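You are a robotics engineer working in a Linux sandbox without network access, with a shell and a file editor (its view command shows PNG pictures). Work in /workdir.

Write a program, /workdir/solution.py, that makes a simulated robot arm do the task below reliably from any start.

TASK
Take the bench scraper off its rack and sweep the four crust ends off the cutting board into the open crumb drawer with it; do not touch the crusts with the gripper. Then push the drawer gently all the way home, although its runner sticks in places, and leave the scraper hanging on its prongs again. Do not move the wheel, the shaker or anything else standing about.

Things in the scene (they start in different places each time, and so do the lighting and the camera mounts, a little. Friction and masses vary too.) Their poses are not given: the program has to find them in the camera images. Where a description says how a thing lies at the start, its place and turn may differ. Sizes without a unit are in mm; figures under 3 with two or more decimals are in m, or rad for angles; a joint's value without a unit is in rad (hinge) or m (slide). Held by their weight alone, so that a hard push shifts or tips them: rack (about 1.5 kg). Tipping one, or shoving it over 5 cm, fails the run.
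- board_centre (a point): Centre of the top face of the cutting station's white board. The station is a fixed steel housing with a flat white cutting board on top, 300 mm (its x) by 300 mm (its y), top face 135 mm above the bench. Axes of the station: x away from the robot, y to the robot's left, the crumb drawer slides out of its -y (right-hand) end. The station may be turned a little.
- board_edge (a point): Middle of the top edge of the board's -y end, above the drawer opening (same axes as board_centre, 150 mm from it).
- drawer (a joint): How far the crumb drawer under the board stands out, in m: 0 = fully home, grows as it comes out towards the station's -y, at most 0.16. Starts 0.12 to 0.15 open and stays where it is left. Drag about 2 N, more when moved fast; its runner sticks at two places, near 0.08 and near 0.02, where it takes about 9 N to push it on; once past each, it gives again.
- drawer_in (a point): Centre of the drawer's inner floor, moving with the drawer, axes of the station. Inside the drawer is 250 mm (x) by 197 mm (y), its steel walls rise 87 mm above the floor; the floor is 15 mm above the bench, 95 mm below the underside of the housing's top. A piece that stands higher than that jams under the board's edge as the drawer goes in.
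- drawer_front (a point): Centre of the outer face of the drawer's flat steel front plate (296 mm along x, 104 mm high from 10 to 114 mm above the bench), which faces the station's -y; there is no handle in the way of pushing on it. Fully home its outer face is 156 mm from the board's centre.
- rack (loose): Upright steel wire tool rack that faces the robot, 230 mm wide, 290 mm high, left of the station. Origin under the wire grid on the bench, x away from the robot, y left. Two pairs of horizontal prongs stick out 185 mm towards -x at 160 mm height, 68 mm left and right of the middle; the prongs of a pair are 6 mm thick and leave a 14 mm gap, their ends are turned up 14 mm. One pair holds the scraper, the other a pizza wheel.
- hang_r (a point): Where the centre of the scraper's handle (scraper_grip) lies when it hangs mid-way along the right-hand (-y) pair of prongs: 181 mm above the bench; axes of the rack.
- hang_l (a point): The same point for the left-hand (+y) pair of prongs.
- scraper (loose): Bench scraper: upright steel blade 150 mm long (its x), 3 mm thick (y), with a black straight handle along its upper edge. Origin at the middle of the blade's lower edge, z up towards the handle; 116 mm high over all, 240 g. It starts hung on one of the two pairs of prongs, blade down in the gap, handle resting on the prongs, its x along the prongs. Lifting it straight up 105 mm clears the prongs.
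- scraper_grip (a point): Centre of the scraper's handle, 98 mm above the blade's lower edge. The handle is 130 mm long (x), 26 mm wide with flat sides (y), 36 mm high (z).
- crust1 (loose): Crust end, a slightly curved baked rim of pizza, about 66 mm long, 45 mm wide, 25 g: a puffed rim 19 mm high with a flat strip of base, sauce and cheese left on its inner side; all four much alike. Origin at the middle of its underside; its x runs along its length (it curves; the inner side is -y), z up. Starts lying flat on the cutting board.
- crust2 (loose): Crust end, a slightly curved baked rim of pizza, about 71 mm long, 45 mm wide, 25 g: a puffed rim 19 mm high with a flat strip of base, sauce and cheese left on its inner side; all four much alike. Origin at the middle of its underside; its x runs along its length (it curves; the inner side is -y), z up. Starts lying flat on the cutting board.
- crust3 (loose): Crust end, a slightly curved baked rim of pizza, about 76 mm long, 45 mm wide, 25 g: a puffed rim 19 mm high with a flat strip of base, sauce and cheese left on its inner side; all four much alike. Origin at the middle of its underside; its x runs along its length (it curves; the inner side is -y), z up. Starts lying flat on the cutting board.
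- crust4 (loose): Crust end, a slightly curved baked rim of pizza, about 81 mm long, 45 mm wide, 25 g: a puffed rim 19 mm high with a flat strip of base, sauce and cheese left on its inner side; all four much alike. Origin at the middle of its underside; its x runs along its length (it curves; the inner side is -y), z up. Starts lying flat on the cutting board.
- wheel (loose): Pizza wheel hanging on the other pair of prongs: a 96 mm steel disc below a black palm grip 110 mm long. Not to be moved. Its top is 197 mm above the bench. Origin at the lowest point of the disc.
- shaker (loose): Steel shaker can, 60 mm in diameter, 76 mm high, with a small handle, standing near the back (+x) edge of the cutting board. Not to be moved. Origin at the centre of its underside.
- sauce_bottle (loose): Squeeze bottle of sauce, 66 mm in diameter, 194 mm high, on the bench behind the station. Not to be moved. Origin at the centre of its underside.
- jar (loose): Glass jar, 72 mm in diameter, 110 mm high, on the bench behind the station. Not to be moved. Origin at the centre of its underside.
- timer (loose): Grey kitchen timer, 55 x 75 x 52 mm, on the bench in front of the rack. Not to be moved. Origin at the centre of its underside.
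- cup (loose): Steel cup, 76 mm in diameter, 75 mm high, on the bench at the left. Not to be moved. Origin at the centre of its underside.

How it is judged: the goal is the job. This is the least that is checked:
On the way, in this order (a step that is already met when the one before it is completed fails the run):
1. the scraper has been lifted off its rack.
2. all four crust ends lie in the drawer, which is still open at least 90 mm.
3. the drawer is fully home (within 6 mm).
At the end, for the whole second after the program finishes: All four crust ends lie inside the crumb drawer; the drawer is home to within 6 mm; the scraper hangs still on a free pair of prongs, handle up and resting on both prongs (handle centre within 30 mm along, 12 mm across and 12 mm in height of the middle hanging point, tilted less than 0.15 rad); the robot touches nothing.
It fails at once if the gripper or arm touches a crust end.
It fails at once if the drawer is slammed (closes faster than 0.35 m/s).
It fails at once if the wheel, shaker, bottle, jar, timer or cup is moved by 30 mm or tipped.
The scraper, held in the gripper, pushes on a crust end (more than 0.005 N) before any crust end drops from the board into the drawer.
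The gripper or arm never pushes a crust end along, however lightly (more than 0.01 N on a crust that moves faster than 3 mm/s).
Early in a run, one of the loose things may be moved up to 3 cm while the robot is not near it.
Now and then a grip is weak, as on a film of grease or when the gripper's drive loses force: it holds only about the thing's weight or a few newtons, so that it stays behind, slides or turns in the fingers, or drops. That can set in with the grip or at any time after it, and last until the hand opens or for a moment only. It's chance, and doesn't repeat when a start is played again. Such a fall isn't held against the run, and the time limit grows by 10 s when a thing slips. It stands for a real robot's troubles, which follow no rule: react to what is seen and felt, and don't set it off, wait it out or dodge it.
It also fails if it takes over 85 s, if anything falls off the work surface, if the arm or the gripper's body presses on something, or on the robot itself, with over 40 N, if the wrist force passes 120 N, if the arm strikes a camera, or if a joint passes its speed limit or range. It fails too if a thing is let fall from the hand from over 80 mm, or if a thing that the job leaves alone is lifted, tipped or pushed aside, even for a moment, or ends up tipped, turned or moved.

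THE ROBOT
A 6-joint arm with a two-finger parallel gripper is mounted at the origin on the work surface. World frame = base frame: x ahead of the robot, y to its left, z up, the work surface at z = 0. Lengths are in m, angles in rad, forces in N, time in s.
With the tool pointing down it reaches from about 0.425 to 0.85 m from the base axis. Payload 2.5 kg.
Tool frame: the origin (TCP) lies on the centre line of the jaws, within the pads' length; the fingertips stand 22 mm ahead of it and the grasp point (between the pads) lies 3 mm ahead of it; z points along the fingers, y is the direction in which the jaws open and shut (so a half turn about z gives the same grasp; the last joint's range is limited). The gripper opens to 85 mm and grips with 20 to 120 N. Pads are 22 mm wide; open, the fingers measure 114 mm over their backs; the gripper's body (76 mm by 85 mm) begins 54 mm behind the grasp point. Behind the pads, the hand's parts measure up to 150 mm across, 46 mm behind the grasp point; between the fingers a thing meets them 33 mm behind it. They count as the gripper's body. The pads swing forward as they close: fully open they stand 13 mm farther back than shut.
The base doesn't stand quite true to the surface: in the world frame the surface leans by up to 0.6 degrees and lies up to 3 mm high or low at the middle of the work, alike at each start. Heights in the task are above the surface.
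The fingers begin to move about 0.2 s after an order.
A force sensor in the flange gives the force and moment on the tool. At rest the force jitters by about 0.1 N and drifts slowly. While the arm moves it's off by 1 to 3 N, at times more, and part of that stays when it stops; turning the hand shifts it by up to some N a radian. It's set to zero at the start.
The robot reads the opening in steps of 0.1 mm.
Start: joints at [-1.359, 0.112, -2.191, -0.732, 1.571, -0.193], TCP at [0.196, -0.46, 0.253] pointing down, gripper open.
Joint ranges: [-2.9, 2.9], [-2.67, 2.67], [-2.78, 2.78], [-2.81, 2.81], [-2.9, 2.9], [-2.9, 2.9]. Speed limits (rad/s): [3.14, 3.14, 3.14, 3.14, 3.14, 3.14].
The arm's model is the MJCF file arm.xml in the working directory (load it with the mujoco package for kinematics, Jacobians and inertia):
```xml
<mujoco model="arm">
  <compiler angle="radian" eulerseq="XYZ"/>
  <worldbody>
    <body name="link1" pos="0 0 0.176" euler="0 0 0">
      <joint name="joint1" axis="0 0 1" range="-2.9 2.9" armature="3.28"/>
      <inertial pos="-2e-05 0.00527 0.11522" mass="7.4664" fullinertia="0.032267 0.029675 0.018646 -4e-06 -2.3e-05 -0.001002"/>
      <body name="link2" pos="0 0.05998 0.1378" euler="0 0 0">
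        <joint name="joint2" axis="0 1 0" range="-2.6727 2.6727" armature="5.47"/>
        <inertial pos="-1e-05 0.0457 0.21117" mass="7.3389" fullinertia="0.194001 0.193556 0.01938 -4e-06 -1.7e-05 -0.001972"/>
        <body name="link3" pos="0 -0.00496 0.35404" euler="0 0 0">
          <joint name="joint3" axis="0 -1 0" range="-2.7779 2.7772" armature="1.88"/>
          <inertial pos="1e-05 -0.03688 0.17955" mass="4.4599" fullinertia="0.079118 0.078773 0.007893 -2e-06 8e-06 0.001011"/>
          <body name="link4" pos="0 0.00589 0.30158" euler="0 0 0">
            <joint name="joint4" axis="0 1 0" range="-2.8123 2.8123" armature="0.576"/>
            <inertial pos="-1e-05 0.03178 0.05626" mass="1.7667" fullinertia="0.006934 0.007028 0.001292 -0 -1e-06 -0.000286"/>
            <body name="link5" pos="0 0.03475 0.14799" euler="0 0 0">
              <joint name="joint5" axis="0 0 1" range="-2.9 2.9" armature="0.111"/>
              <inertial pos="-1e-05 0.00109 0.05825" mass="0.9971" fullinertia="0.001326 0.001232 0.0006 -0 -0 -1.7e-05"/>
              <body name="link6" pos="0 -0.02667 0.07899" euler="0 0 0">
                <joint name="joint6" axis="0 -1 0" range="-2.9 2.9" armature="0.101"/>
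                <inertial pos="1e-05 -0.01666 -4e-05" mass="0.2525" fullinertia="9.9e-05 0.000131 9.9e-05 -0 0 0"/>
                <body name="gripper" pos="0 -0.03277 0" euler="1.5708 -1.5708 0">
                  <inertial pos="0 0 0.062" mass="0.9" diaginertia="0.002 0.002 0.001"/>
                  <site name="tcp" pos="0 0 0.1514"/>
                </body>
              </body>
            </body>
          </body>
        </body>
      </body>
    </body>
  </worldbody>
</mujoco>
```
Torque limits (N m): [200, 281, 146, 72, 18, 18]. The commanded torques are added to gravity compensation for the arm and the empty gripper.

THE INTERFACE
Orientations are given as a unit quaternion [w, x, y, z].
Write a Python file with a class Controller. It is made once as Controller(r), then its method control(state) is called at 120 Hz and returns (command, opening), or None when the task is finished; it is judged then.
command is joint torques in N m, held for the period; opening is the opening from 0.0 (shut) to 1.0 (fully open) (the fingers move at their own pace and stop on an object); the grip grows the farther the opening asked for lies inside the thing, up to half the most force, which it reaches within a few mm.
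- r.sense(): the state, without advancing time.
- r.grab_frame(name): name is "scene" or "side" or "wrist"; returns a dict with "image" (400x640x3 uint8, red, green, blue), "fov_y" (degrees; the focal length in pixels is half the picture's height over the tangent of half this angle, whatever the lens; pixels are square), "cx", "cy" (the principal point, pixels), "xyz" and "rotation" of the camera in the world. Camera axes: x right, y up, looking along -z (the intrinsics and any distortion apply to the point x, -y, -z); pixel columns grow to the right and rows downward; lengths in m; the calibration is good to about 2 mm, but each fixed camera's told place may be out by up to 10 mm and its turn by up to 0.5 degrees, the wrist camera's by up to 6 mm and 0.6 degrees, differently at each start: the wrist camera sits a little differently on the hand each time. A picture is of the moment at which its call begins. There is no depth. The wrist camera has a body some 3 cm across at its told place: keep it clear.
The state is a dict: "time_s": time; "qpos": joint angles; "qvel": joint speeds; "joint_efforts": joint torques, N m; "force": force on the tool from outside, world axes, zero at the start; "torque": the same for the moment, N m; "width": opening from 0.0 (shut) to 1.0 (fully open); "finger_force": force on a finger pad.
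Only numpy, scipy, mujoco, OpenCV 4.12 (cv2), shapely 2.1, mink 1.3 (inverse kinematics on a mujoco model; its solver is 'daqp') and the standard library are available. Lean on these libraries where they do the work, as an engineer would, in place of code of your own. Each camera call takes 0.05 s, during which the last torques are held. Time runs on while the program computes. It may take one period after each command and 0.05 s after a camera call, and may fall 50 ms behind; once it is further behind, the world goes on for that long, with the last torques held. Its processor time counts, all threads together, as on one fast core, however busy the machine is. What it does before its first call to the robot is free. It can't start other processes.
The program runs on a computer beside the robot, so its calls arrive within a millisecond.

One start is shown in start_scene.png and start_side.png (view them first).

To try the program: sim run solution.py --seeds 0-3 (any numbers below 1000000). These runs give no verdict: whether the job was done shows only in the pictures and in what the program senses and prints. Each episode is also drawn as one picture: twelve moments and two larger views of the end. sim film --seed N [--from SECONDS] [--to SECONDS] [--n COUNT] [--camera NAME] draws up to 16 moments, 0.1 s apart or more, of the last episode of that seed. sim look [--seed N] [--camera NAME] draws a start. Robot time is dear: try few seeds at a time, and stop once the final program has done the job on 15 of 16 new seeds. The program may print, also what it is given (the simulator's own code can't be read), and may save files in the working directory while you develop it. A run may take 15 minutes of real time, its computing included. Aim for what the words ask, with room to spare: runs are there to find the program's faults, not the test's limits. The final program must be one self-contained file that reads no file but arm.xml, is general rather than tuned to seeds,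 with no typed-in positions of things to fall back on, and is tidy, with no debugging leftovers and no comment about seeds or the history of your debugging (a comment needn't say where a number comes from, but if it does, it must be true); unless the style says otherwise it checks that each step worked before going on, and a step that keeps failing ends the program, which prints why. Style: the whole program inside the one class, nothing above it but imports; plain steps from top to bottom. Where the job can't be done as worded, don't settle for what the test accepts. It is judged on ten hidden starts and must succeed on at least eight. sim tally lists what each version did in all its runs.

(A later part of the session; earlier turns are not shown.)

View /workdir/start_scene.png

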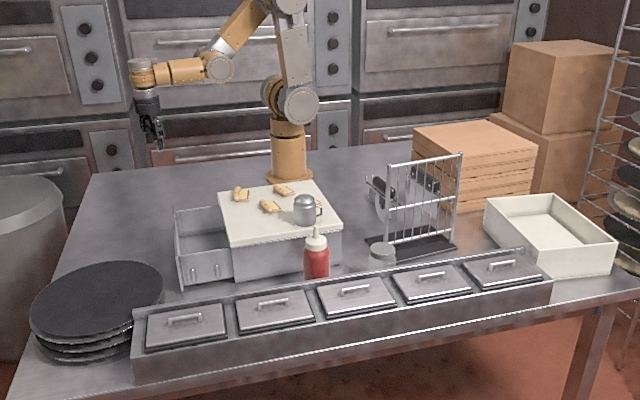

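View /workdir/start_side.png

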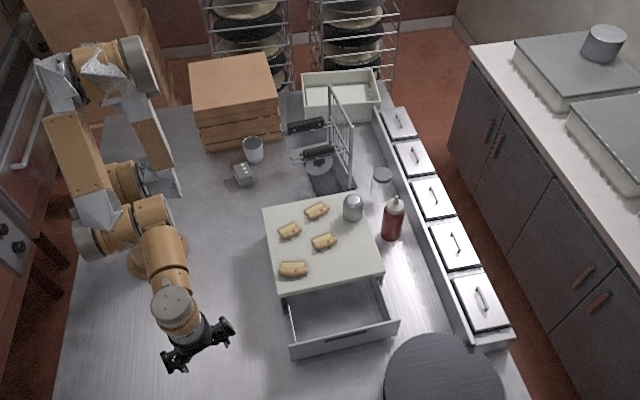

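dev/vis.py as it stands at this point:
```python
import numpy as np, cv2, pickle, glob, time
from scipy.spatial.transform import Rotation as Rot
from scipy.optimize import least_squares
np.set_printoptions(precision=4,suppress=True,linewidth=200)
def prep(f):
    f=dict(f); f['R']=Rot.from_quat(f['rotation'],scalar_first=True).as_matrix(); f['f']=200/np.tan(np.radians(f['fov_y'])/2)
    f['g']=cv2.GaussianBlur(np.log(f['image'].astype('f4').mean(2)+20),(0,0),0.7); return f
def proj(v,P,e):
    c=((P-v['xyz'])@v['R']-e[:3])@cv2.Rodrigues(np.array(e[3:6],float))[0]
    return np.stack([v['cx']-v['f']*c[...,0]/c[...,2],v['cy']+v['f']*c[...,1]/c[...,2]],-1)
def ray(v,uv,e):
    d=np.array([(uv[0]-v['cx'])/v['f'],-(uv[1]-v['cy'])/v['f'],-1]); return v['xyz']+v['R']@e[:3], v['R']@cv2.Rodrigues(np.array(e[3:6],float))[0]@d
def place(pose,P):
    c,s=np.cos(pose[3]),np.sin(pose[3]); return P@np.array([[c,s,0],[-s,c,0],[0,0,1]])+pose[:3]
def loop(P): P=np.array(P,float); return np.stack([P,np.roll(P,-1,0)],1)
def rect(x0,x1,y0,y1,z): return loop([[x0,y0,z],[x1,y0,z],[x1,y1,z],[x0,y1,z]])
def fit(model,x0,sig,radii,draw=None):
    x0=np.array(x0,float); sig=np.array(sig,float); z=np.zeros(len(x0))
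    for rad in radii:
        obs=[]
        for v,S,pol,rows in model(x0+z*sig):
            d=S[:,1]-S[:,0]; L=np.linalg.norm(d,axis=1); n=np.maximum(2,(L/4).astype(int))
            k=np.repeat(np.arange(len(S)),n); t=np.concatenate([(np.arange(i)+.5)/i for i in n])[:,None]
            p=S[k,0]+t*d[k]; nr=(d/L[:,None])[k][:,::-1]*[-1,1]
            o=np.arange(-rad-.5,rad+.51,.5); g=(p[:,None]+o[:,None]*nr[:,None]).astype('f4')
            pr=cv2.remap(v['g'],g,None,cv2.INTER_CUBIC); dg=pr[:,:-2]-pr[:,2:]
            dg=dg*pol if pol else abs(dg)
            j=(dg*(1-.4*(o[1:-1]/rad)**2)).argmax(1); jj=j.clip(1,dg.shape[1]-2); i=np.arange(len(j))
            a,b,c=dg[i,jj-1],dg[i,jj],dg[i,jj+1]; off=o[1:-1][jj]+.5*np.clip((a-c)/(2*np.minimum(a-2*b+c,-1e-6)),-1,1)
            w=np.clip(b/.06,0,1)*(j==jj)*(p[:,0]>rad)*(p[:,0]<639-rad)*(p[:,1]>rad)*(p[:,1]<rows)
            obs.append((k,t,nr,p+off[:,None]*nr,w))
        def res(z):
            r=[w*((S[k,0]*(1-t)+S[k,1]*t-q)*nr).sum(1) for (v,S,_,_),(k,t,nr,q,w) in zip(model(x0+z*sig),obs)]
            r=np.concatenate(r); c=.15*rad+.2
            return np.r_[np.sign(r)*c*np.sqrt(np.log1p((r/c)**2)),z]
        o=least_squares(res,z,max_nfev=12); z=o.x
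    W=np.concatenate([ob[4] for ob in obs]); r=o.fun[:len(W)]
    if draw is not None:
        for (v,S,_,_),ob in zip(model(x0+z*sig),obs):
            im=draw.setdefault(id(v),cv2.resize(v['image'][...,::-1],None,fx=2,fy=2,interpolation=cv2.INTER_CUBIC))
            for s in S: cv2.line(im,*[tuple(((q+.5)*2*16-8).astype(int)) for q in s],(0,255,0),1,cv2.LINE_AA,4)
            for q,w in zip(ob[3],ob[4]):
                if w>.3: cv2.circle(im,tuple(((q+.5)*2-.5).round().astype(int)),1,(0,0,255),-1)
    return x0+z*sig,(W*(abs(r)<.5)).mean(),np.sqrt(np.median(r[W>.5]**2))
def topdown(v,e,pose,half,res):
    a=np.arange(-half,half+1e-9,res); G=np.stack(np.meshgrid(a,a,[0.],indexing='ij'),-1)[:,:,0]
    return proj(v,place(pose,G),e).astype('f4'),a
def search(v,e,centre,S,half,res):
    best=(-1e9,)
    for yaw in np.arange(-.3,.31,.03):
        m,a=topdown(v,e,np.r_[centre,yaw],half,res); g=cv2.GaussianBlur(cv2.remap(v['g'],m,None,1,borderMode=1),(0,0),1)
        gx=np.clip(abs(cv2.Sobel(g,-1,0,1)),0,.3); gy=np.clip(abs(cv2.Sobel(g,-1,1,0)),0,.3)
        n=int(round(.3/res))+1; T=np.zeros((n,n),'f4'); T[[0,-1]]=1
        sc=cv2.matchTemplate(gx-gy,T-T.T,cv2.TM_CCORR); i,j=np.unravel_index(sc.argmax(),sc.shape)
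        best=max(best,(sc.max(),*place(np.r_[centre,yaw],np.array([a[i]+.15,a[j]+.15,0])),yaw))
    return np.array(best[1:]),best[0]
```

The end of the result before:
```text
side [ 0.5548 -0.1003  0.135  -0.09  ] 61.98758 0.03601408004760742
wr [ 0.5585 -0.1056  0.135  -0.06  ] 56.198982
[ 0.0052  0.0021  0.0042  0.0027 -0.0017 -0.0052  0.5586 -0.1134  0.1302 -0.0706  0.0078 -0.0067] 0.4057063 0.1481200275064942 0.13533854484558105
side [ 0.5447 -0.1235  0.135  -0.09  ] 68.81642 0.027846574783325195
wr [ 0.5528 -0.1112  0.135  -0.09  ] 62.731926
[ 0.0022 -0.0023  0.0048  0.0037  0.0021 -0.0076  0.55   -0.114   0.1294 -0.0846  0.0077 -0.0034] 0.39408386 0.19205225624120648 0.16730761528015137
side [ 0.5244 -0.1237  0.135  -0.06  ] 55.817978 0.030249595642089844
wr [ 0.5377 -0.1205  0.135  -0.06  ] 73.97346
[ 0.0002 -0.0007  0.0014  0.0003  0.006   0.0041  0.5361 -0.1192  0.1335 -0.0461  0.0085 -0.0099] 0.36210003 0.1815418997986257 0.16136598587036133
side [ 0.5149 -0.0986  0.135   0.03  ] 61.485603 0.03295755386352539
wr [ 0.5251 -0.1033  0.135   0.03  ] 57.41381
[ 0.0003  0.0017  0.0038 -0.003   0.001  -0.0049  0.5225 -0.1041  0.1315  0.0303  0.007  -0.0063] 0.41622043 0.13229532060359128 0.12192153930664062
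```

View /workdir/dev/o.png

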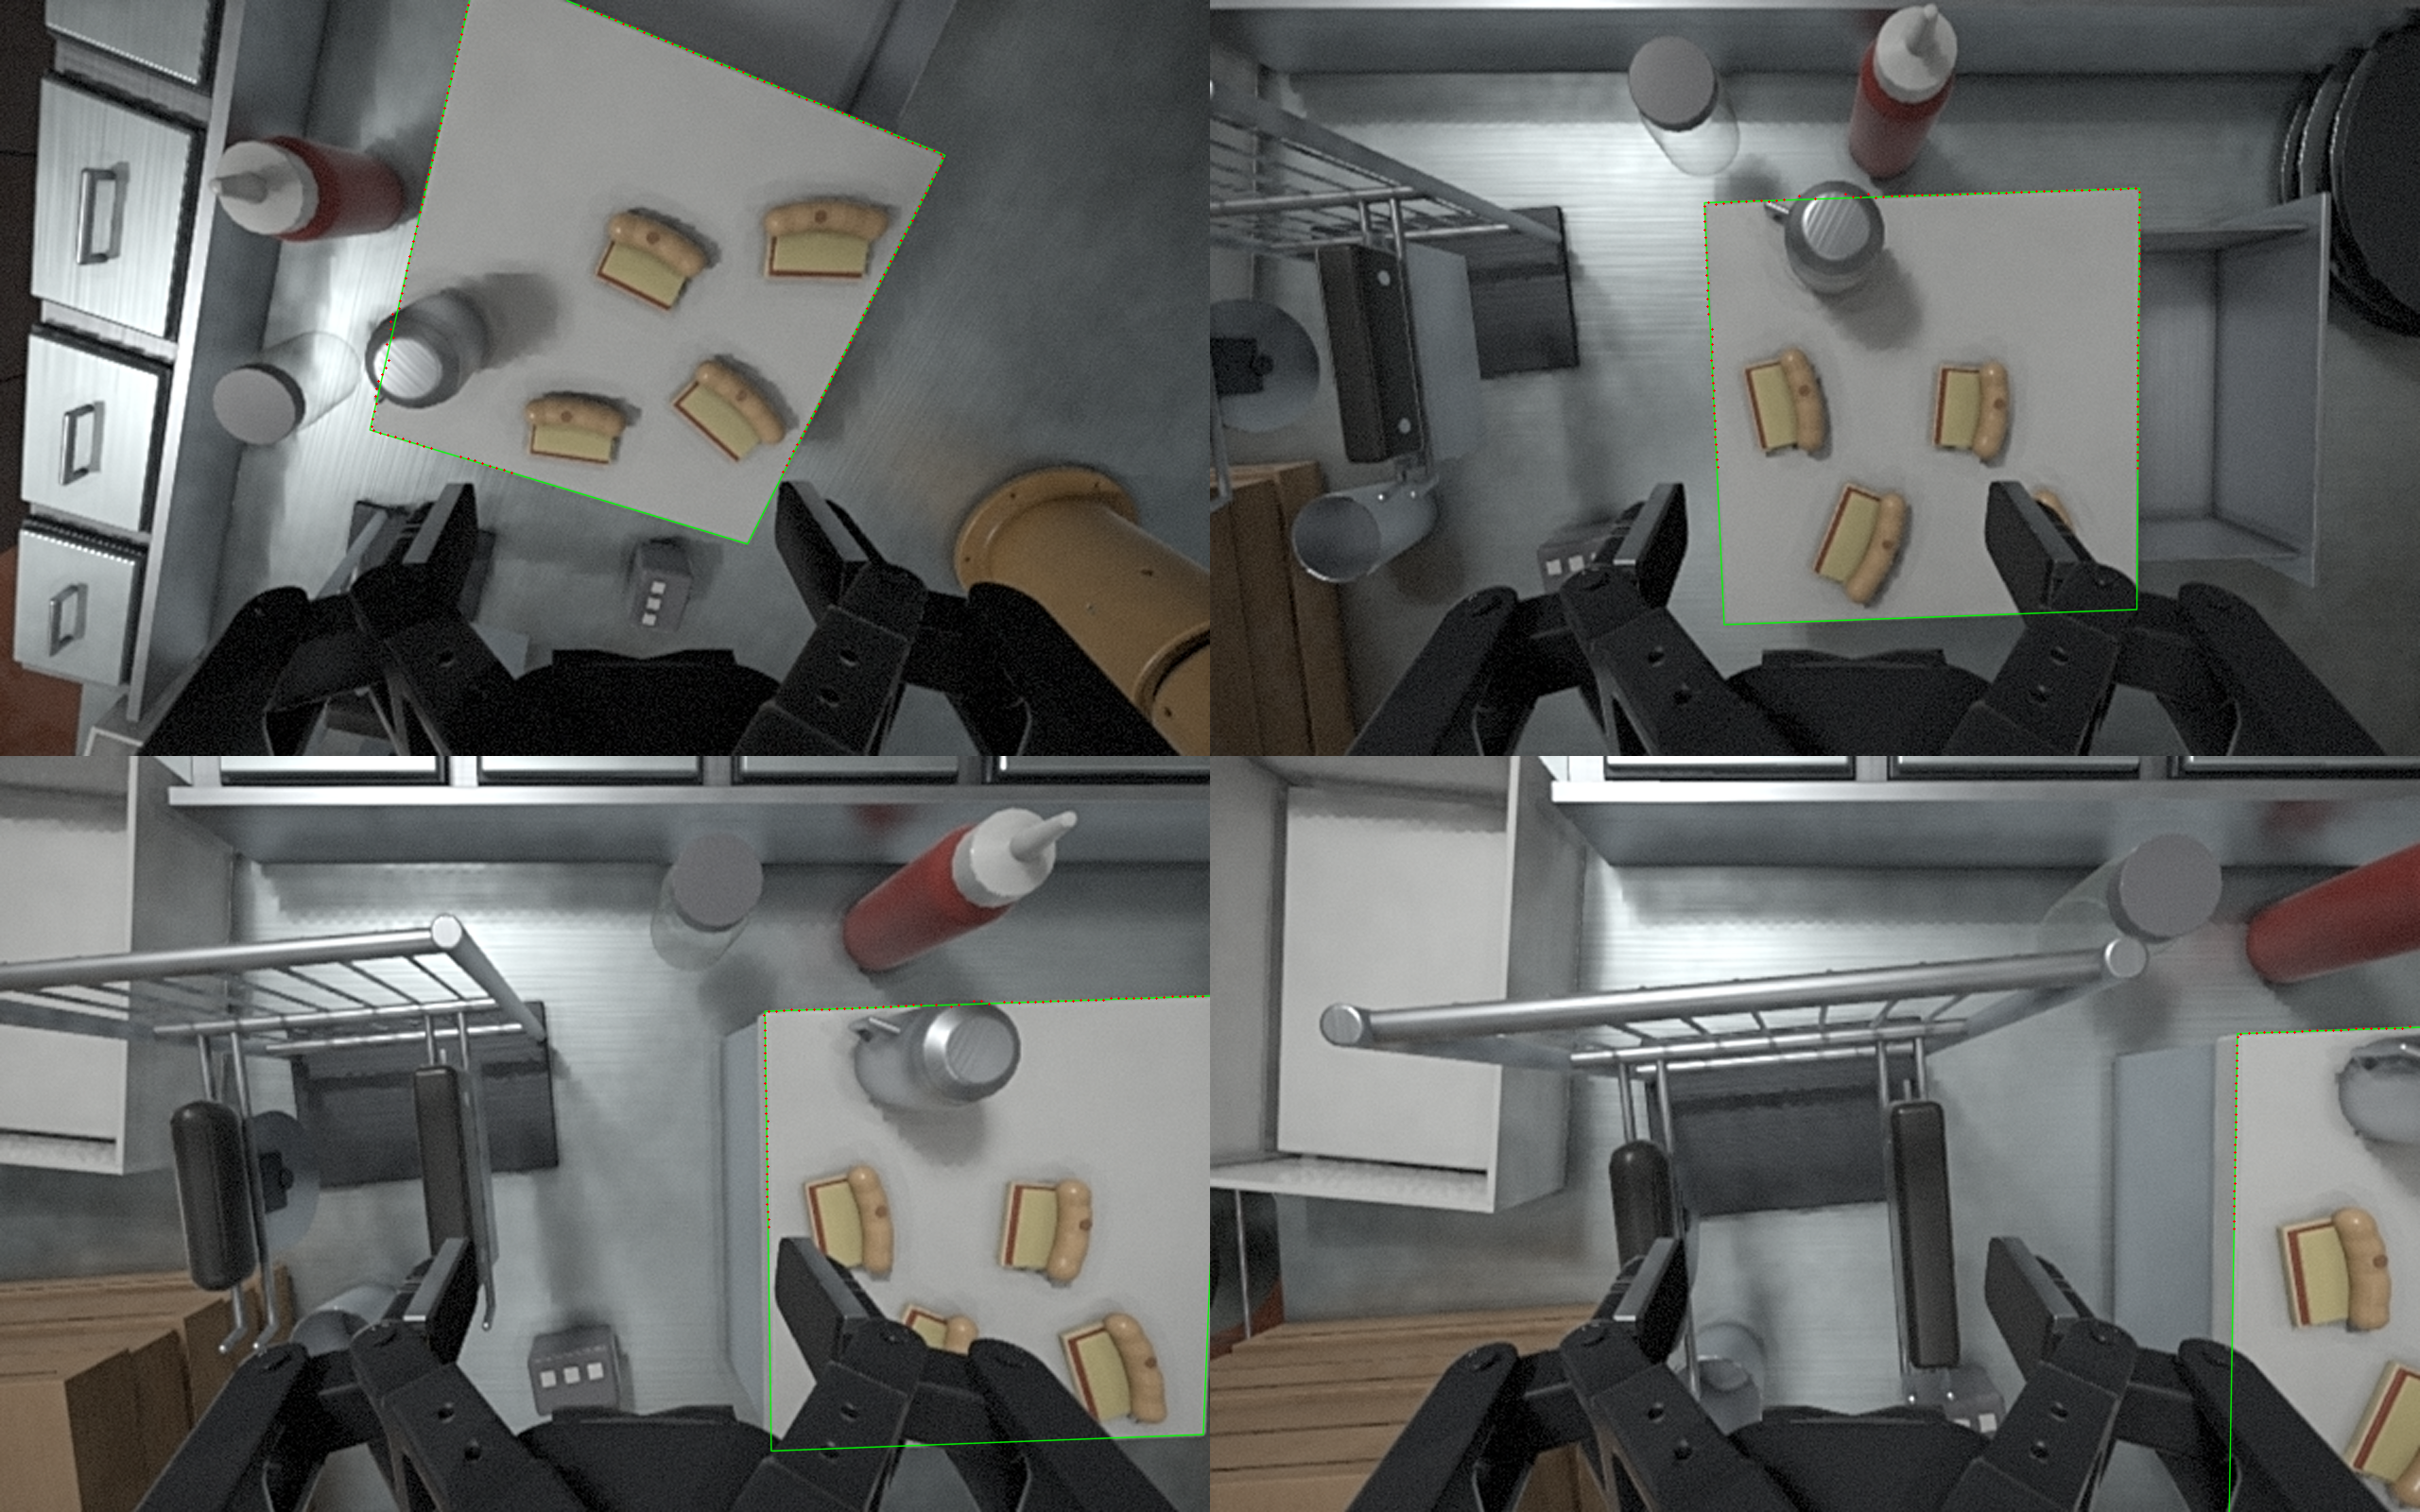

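```bash
cd /workdir/dev; cat > t2.py <<'E'
from vis import *
B=rect(-.15,.15,-.15,.15,0); cal=pickle.load(open('cal.pkl','rb'))
def pads(g):
    hw,y,z=g; S=[]
    for s in (1,-1):
        a,b,c=[hw,s*y,z],[-hw,s*y,z],[-hw,s*y,z-.02]
        S+=[[a,b][::s],[b,c][::s]]
    return np.array(S)
ims=[];ims2=[]
for p in sorted(glob.glob('p2_*.pkl')):
    L,F=pickle.load(open(p,'rb')); V=[prep(f) for f in F]; D={}
    def model(x):
        Rt=cv2.Rodrigues(np.r_[x[10:12],0])[0]
        return [(v,proj(v,place(x[6:10],B@Rt.T),x[:6]),0,250) for v in V[3:7]]+[(v,proj(v,pads(x[12:])@v['tcp'][1].T+v['tcp'][0],x[:6]),0,400) for v in V[2:5]]
    for sg in (.002,1e-6):
      x,q,r=fit(model,np.r_[cal[p],.011,.0425,.009],[.004]*3+[.007]*3+[.02,.02,.004,.05,.007,.007,1e-6,sg/4,sg],[10,5,3,2,2],D if sg<1e-3 else None); print(x,q,r)
    cal[p]=x[:12]
    ims.append(D[id(V[4])][400:800,350:950])
    # top-down of rack at prong height
    row=[]
    for z in (.158,):
      for v in V[5:7]:
        m,a=topdown(v,x[:6],np.array([.6,.25,z,0]),.16,.0005); row.append(cv2.remap(v['image'],m,None,cv2.INTER_CUBIC)[::-1,::-1,::-1])
    ims2.append(np.vstack(row))
cv2.imwrite('o.png',np.vstack([np.hstack(ims[:2]),np.hstack(ims[2:])])); cv2.imwrite('o1.png',(255*(np.hstack(ims2[:3])/255)**.7).astype('u1'))
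pickle.dump(cal,open('cal2.pkl','wb'))
E
python t2.py
```

View /workdir/dev/o.png

View /workdir/dev/o1.png

```text
[ 0.0048  0.0015  0.0025  0.0047 -0.0019 -0.005   0.5586 -0.113   0.1285 -0.0704  0.0076 -0.009   0.011   0.043   0.0085] 0.43752593 0.17090212908266994
[ 0.0049  0.0009  0.0005  0.0071 -0.0011 -0.0045  0.5588 -0.1127  0.1267 -0.0703  0.0076 -0.0095  0.011   0.0425  0.009 ] 0.4396505 0.1917753249435904
[ 0.0015 -0.0036  0.0029  0.0074  0.0011 -0.0074  0.5499 -0.1136  0.1278 -0.0844  0.0072 -0.006   0.011   0.0428  0.009 ] 0.43536827 0.16094821385827418
[ 0.0016 -0.0041  0.0017  0.009   0.0016 -0.0071  0.5499 -0.1134  0.1268 -0.0845  0.007  -0.0066  0.011   0.0425  0.009 ] 0.43335283 0.16265568601230618
[-0.0013 -0.0002 -0.0028  0.0009  0.0044  0.0036  0.5364 -0.1183  0.1295 -0.0458  0.0079 -0.0126  0.011   0.0427  0.0075] 0.4041311 0.18182377421108967
[-0.0011 -0.0001 -0.005   0.0016  0.0055  0.0038  0.5366 -0.118   0.1273 -0.0462  0.0082 -0.012   0.011   0.0425  0.009 ] 0.4096439 0.17016930043732123
[ 0.001   0.0017  0.0028 -0.0027  0.0028 -0.005   0.5224 -0.1039  0.1303  0.0299  0.0072 -0.0073  0.011   0.0432  0.008 ] 0.45363826 0.1327598437013784
[ 0.0013  0.0008 -0.0004  0.0007  0.0045 -0.004   0.5227 -0.1033  0.1273  0.0301  0.0067 -0.0078  0.011   0.0425  0.009 ] 0.45250708 0.15720560314070015
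```

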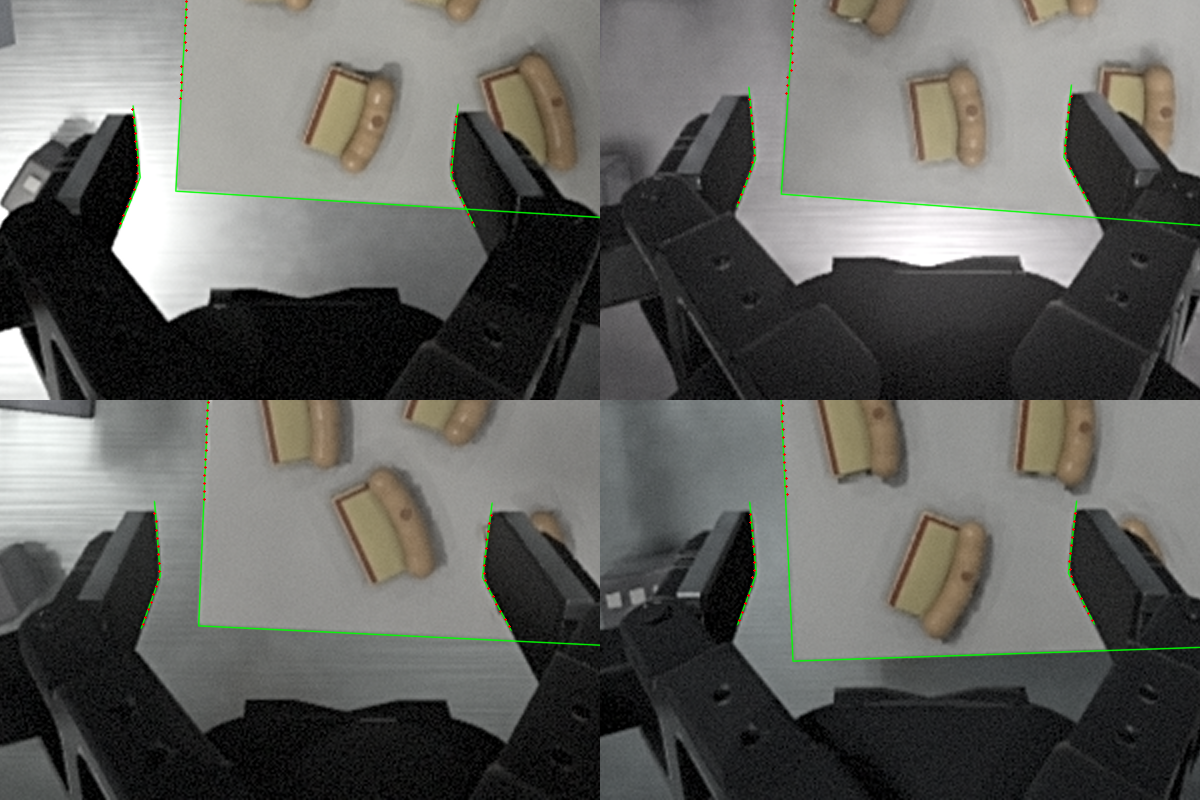

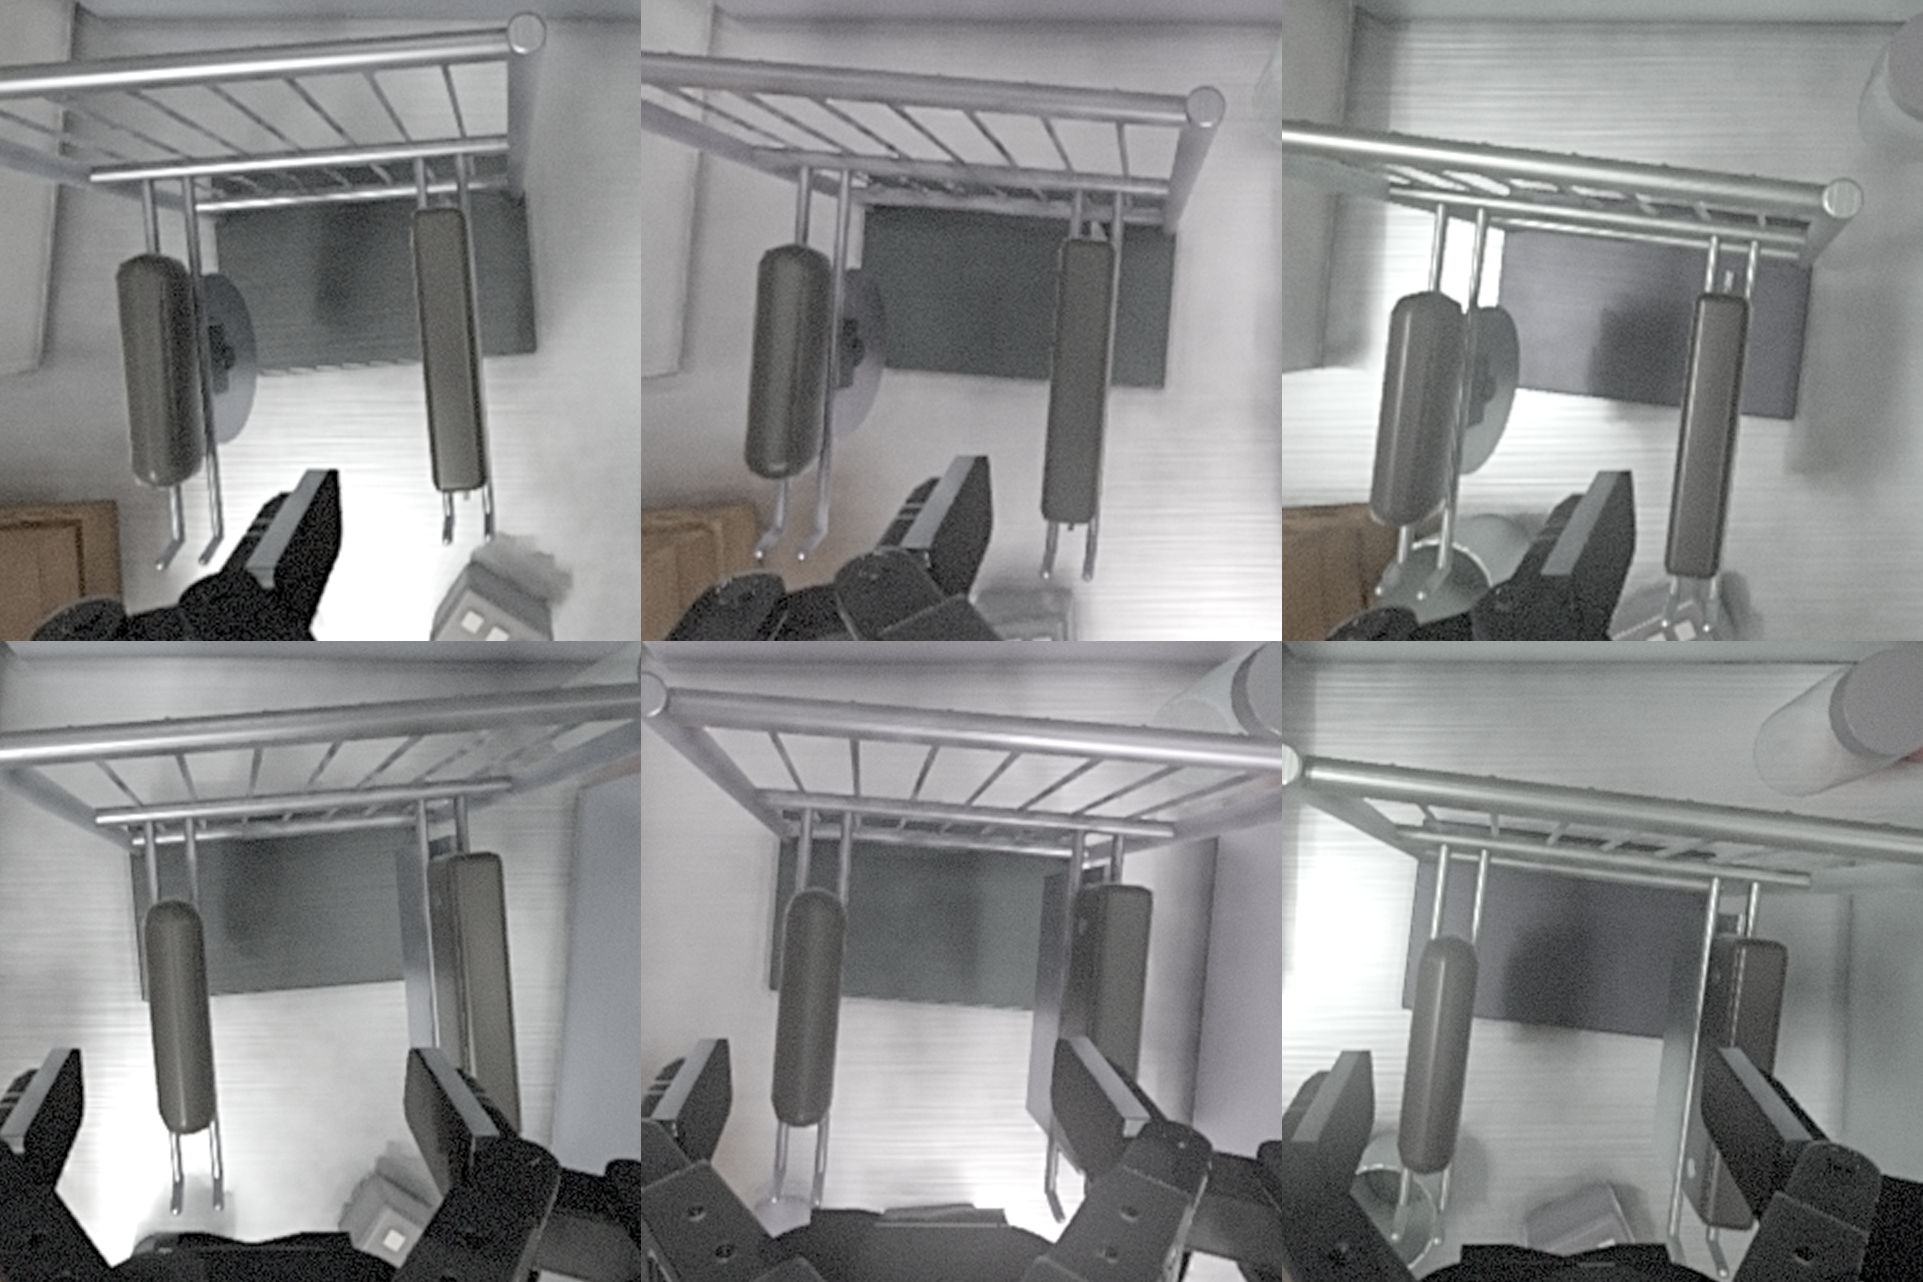

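```bash
cd /workdir/dev; python - <<'E'
import re
s=open('vis.py').read()
s=s.replace("np.log(f['image'].astype('f4').mean(2)+20)","f['image'].astype('f4').mean(2)+20")
s=s.replace("dg=pr[:,:-2]-pr[:,2:]","dg=(pr[:,:-2]-pr[:,2:])/pr.mean(1,keepdims=True)")
s+='''
def rod(eye,a,b,r):
    a,b=np.array(a,float),np.array(b,float); n=np.cross(b-a,a-eye); n*=r/np.linalg.norm(n)
    return np.array([[a+n,b+n],[b-n,a-n]])
def local(pose,p): return place(np.array([0,0,0,-pose[3]]),p-pose[:3])
def rbox(hx,hy,hz,r):
    s=np.array([[i,j,k] for i in(-1,1) for j in(-1,1) for k in(-1,1)],float)
    return np.concatenate([s*(np.array([hx,hy,hz])-r*(1-np.eye(3)[i])) for i in range(3)])
'''
open('vis.py','w').write(s)
E
cat > t3.py <<'E'
from vis import *
B=rect(-.15,.15,-.15,.15,0); cal=pickle.load(open('cal2.pkl','rb'))
def pads(g):
    hw,y,z=g; S=[]
    for s in (1,-1):
        a,b,c=[.006,s*y,z],[-hw,s*y,z],[-hw,s*y,z-.02]
        S+=[[a,b][::s],[b,c][::s]]
    return np.array(S)
ims=[]
init={0:(.655,.245,.08),1:(.665,.245,-.08),2:(.63,.25,-.1),3:(.61,.31,.06)}
for ii,p in enumerate(sorted(glob.glob('p2_*.pkl'))):
    L,F=pickle.load(open(p,'rb')); V=[prep(f) for f in F]; D={}
    def model(x):
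        Rt=cv2.Rodrigues(np.r_[x[10:12],0])[0]
        return [(v,proj(v,place(x[6:10],B@Rt.T),x[:6]),0,250) for v in V[3:7]]+[(v,proj(v,pads(x[12:])@v['tcp'][1].T+v['tcp'][0],x[:6]),0,400) for v in V[2:5]]
    for sg in (.002,1e-6):
      x,q,r=fit(model,np.r_[cal[p],.011,.0425,.009],[.004]*3+[.007]*3+[.02,.02,.004,.05,.007,.007,sg,sg/4,sg],[10,5,3,2,2]); print(x,q,r)
    cal[p]=x[:12]
    e=x[:6]
    def tri(obs):
        A=np.zeros((3,3));b=np.zeros(3)
        for v,uv in obs:
            o,d=ray(v,uv,e); d/=np.linalg.norm(d); P=np.eye(3)-np.outer(d,d);A+=P;b+=P@o
        return np.linalg.solve(A,b)
    if ii==1:
      print('postR',tri([(V[5],(342,95)),(V[6],(613,108))]),'postL',tri([(V[5],(15,69)),(V[6],(205,76))]))
      ims=[cv2.resize(V[i]['image'][...,::-1][40:340,0:640],None,fx=3,fy=3,interpolation=cv2.INTER_CUBIC) for i in (5,6)]
      cv2.imwrite('o.png',np.vstack(ims))
      for z,v in((.008,5),(.008,6)):
        m,a=topdown(V[v],x[:6],np.array([.6,.25,0,0]),.16,.0005); cv2.imwrite(f'o{v}.png',cv2.remap(V[v]['image'],m,None,cv2.INTER_CUBIC)[::-1,::-1,::-1])
      cv2.imwrite('o1.png',np.hstack([cv2.imread('o5.png'),cv2.imread('o6.png')]))
pickle.dump(cal,open('cal3.pkl','wb'))
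E
python t3.py
```

View /workdir/dev/o.png

View /workdir/dev/o1.png

```text
/workdir/dev/vis.py:26: RuntimeWarning: invalid value encountered in divide
  pr=cv2.remap(v['g'],g,None,cv2.INTER_CUBIC); dg=(pr[:,:-2]-pr[:,2:])/pr.mean(1,keepdims=True)
Traceback (most recent call last):
  File "/workdir/dev/t3.py", line 17, in <module>
    x,q,r=fit(model,np.r_[cal[p],.011,.0425,.009],[.004]*3+[.007]*3+[.02,.02,.004,.05,.007,.007,sg,sg/4,sg],[10,5,3,2,2]); print(x,q,r)
          ~~~^^^^^^^^^^^^^^^^^^^^^^^^^^^^^^^^^^^^^^^^^^^^^^^^^^^^^^^^^^^^^^^^^^^^^^^^^^^^^^^^^^^^^^^^^^^^^^^^^^^^^^^^^^^^
  File "/workdir/dev/vis.py", line 36, in fit
    o=least_squares(res,z,max_nfev=12); z=o.x
ValueError: Residuals are not finite in the initial point.
```

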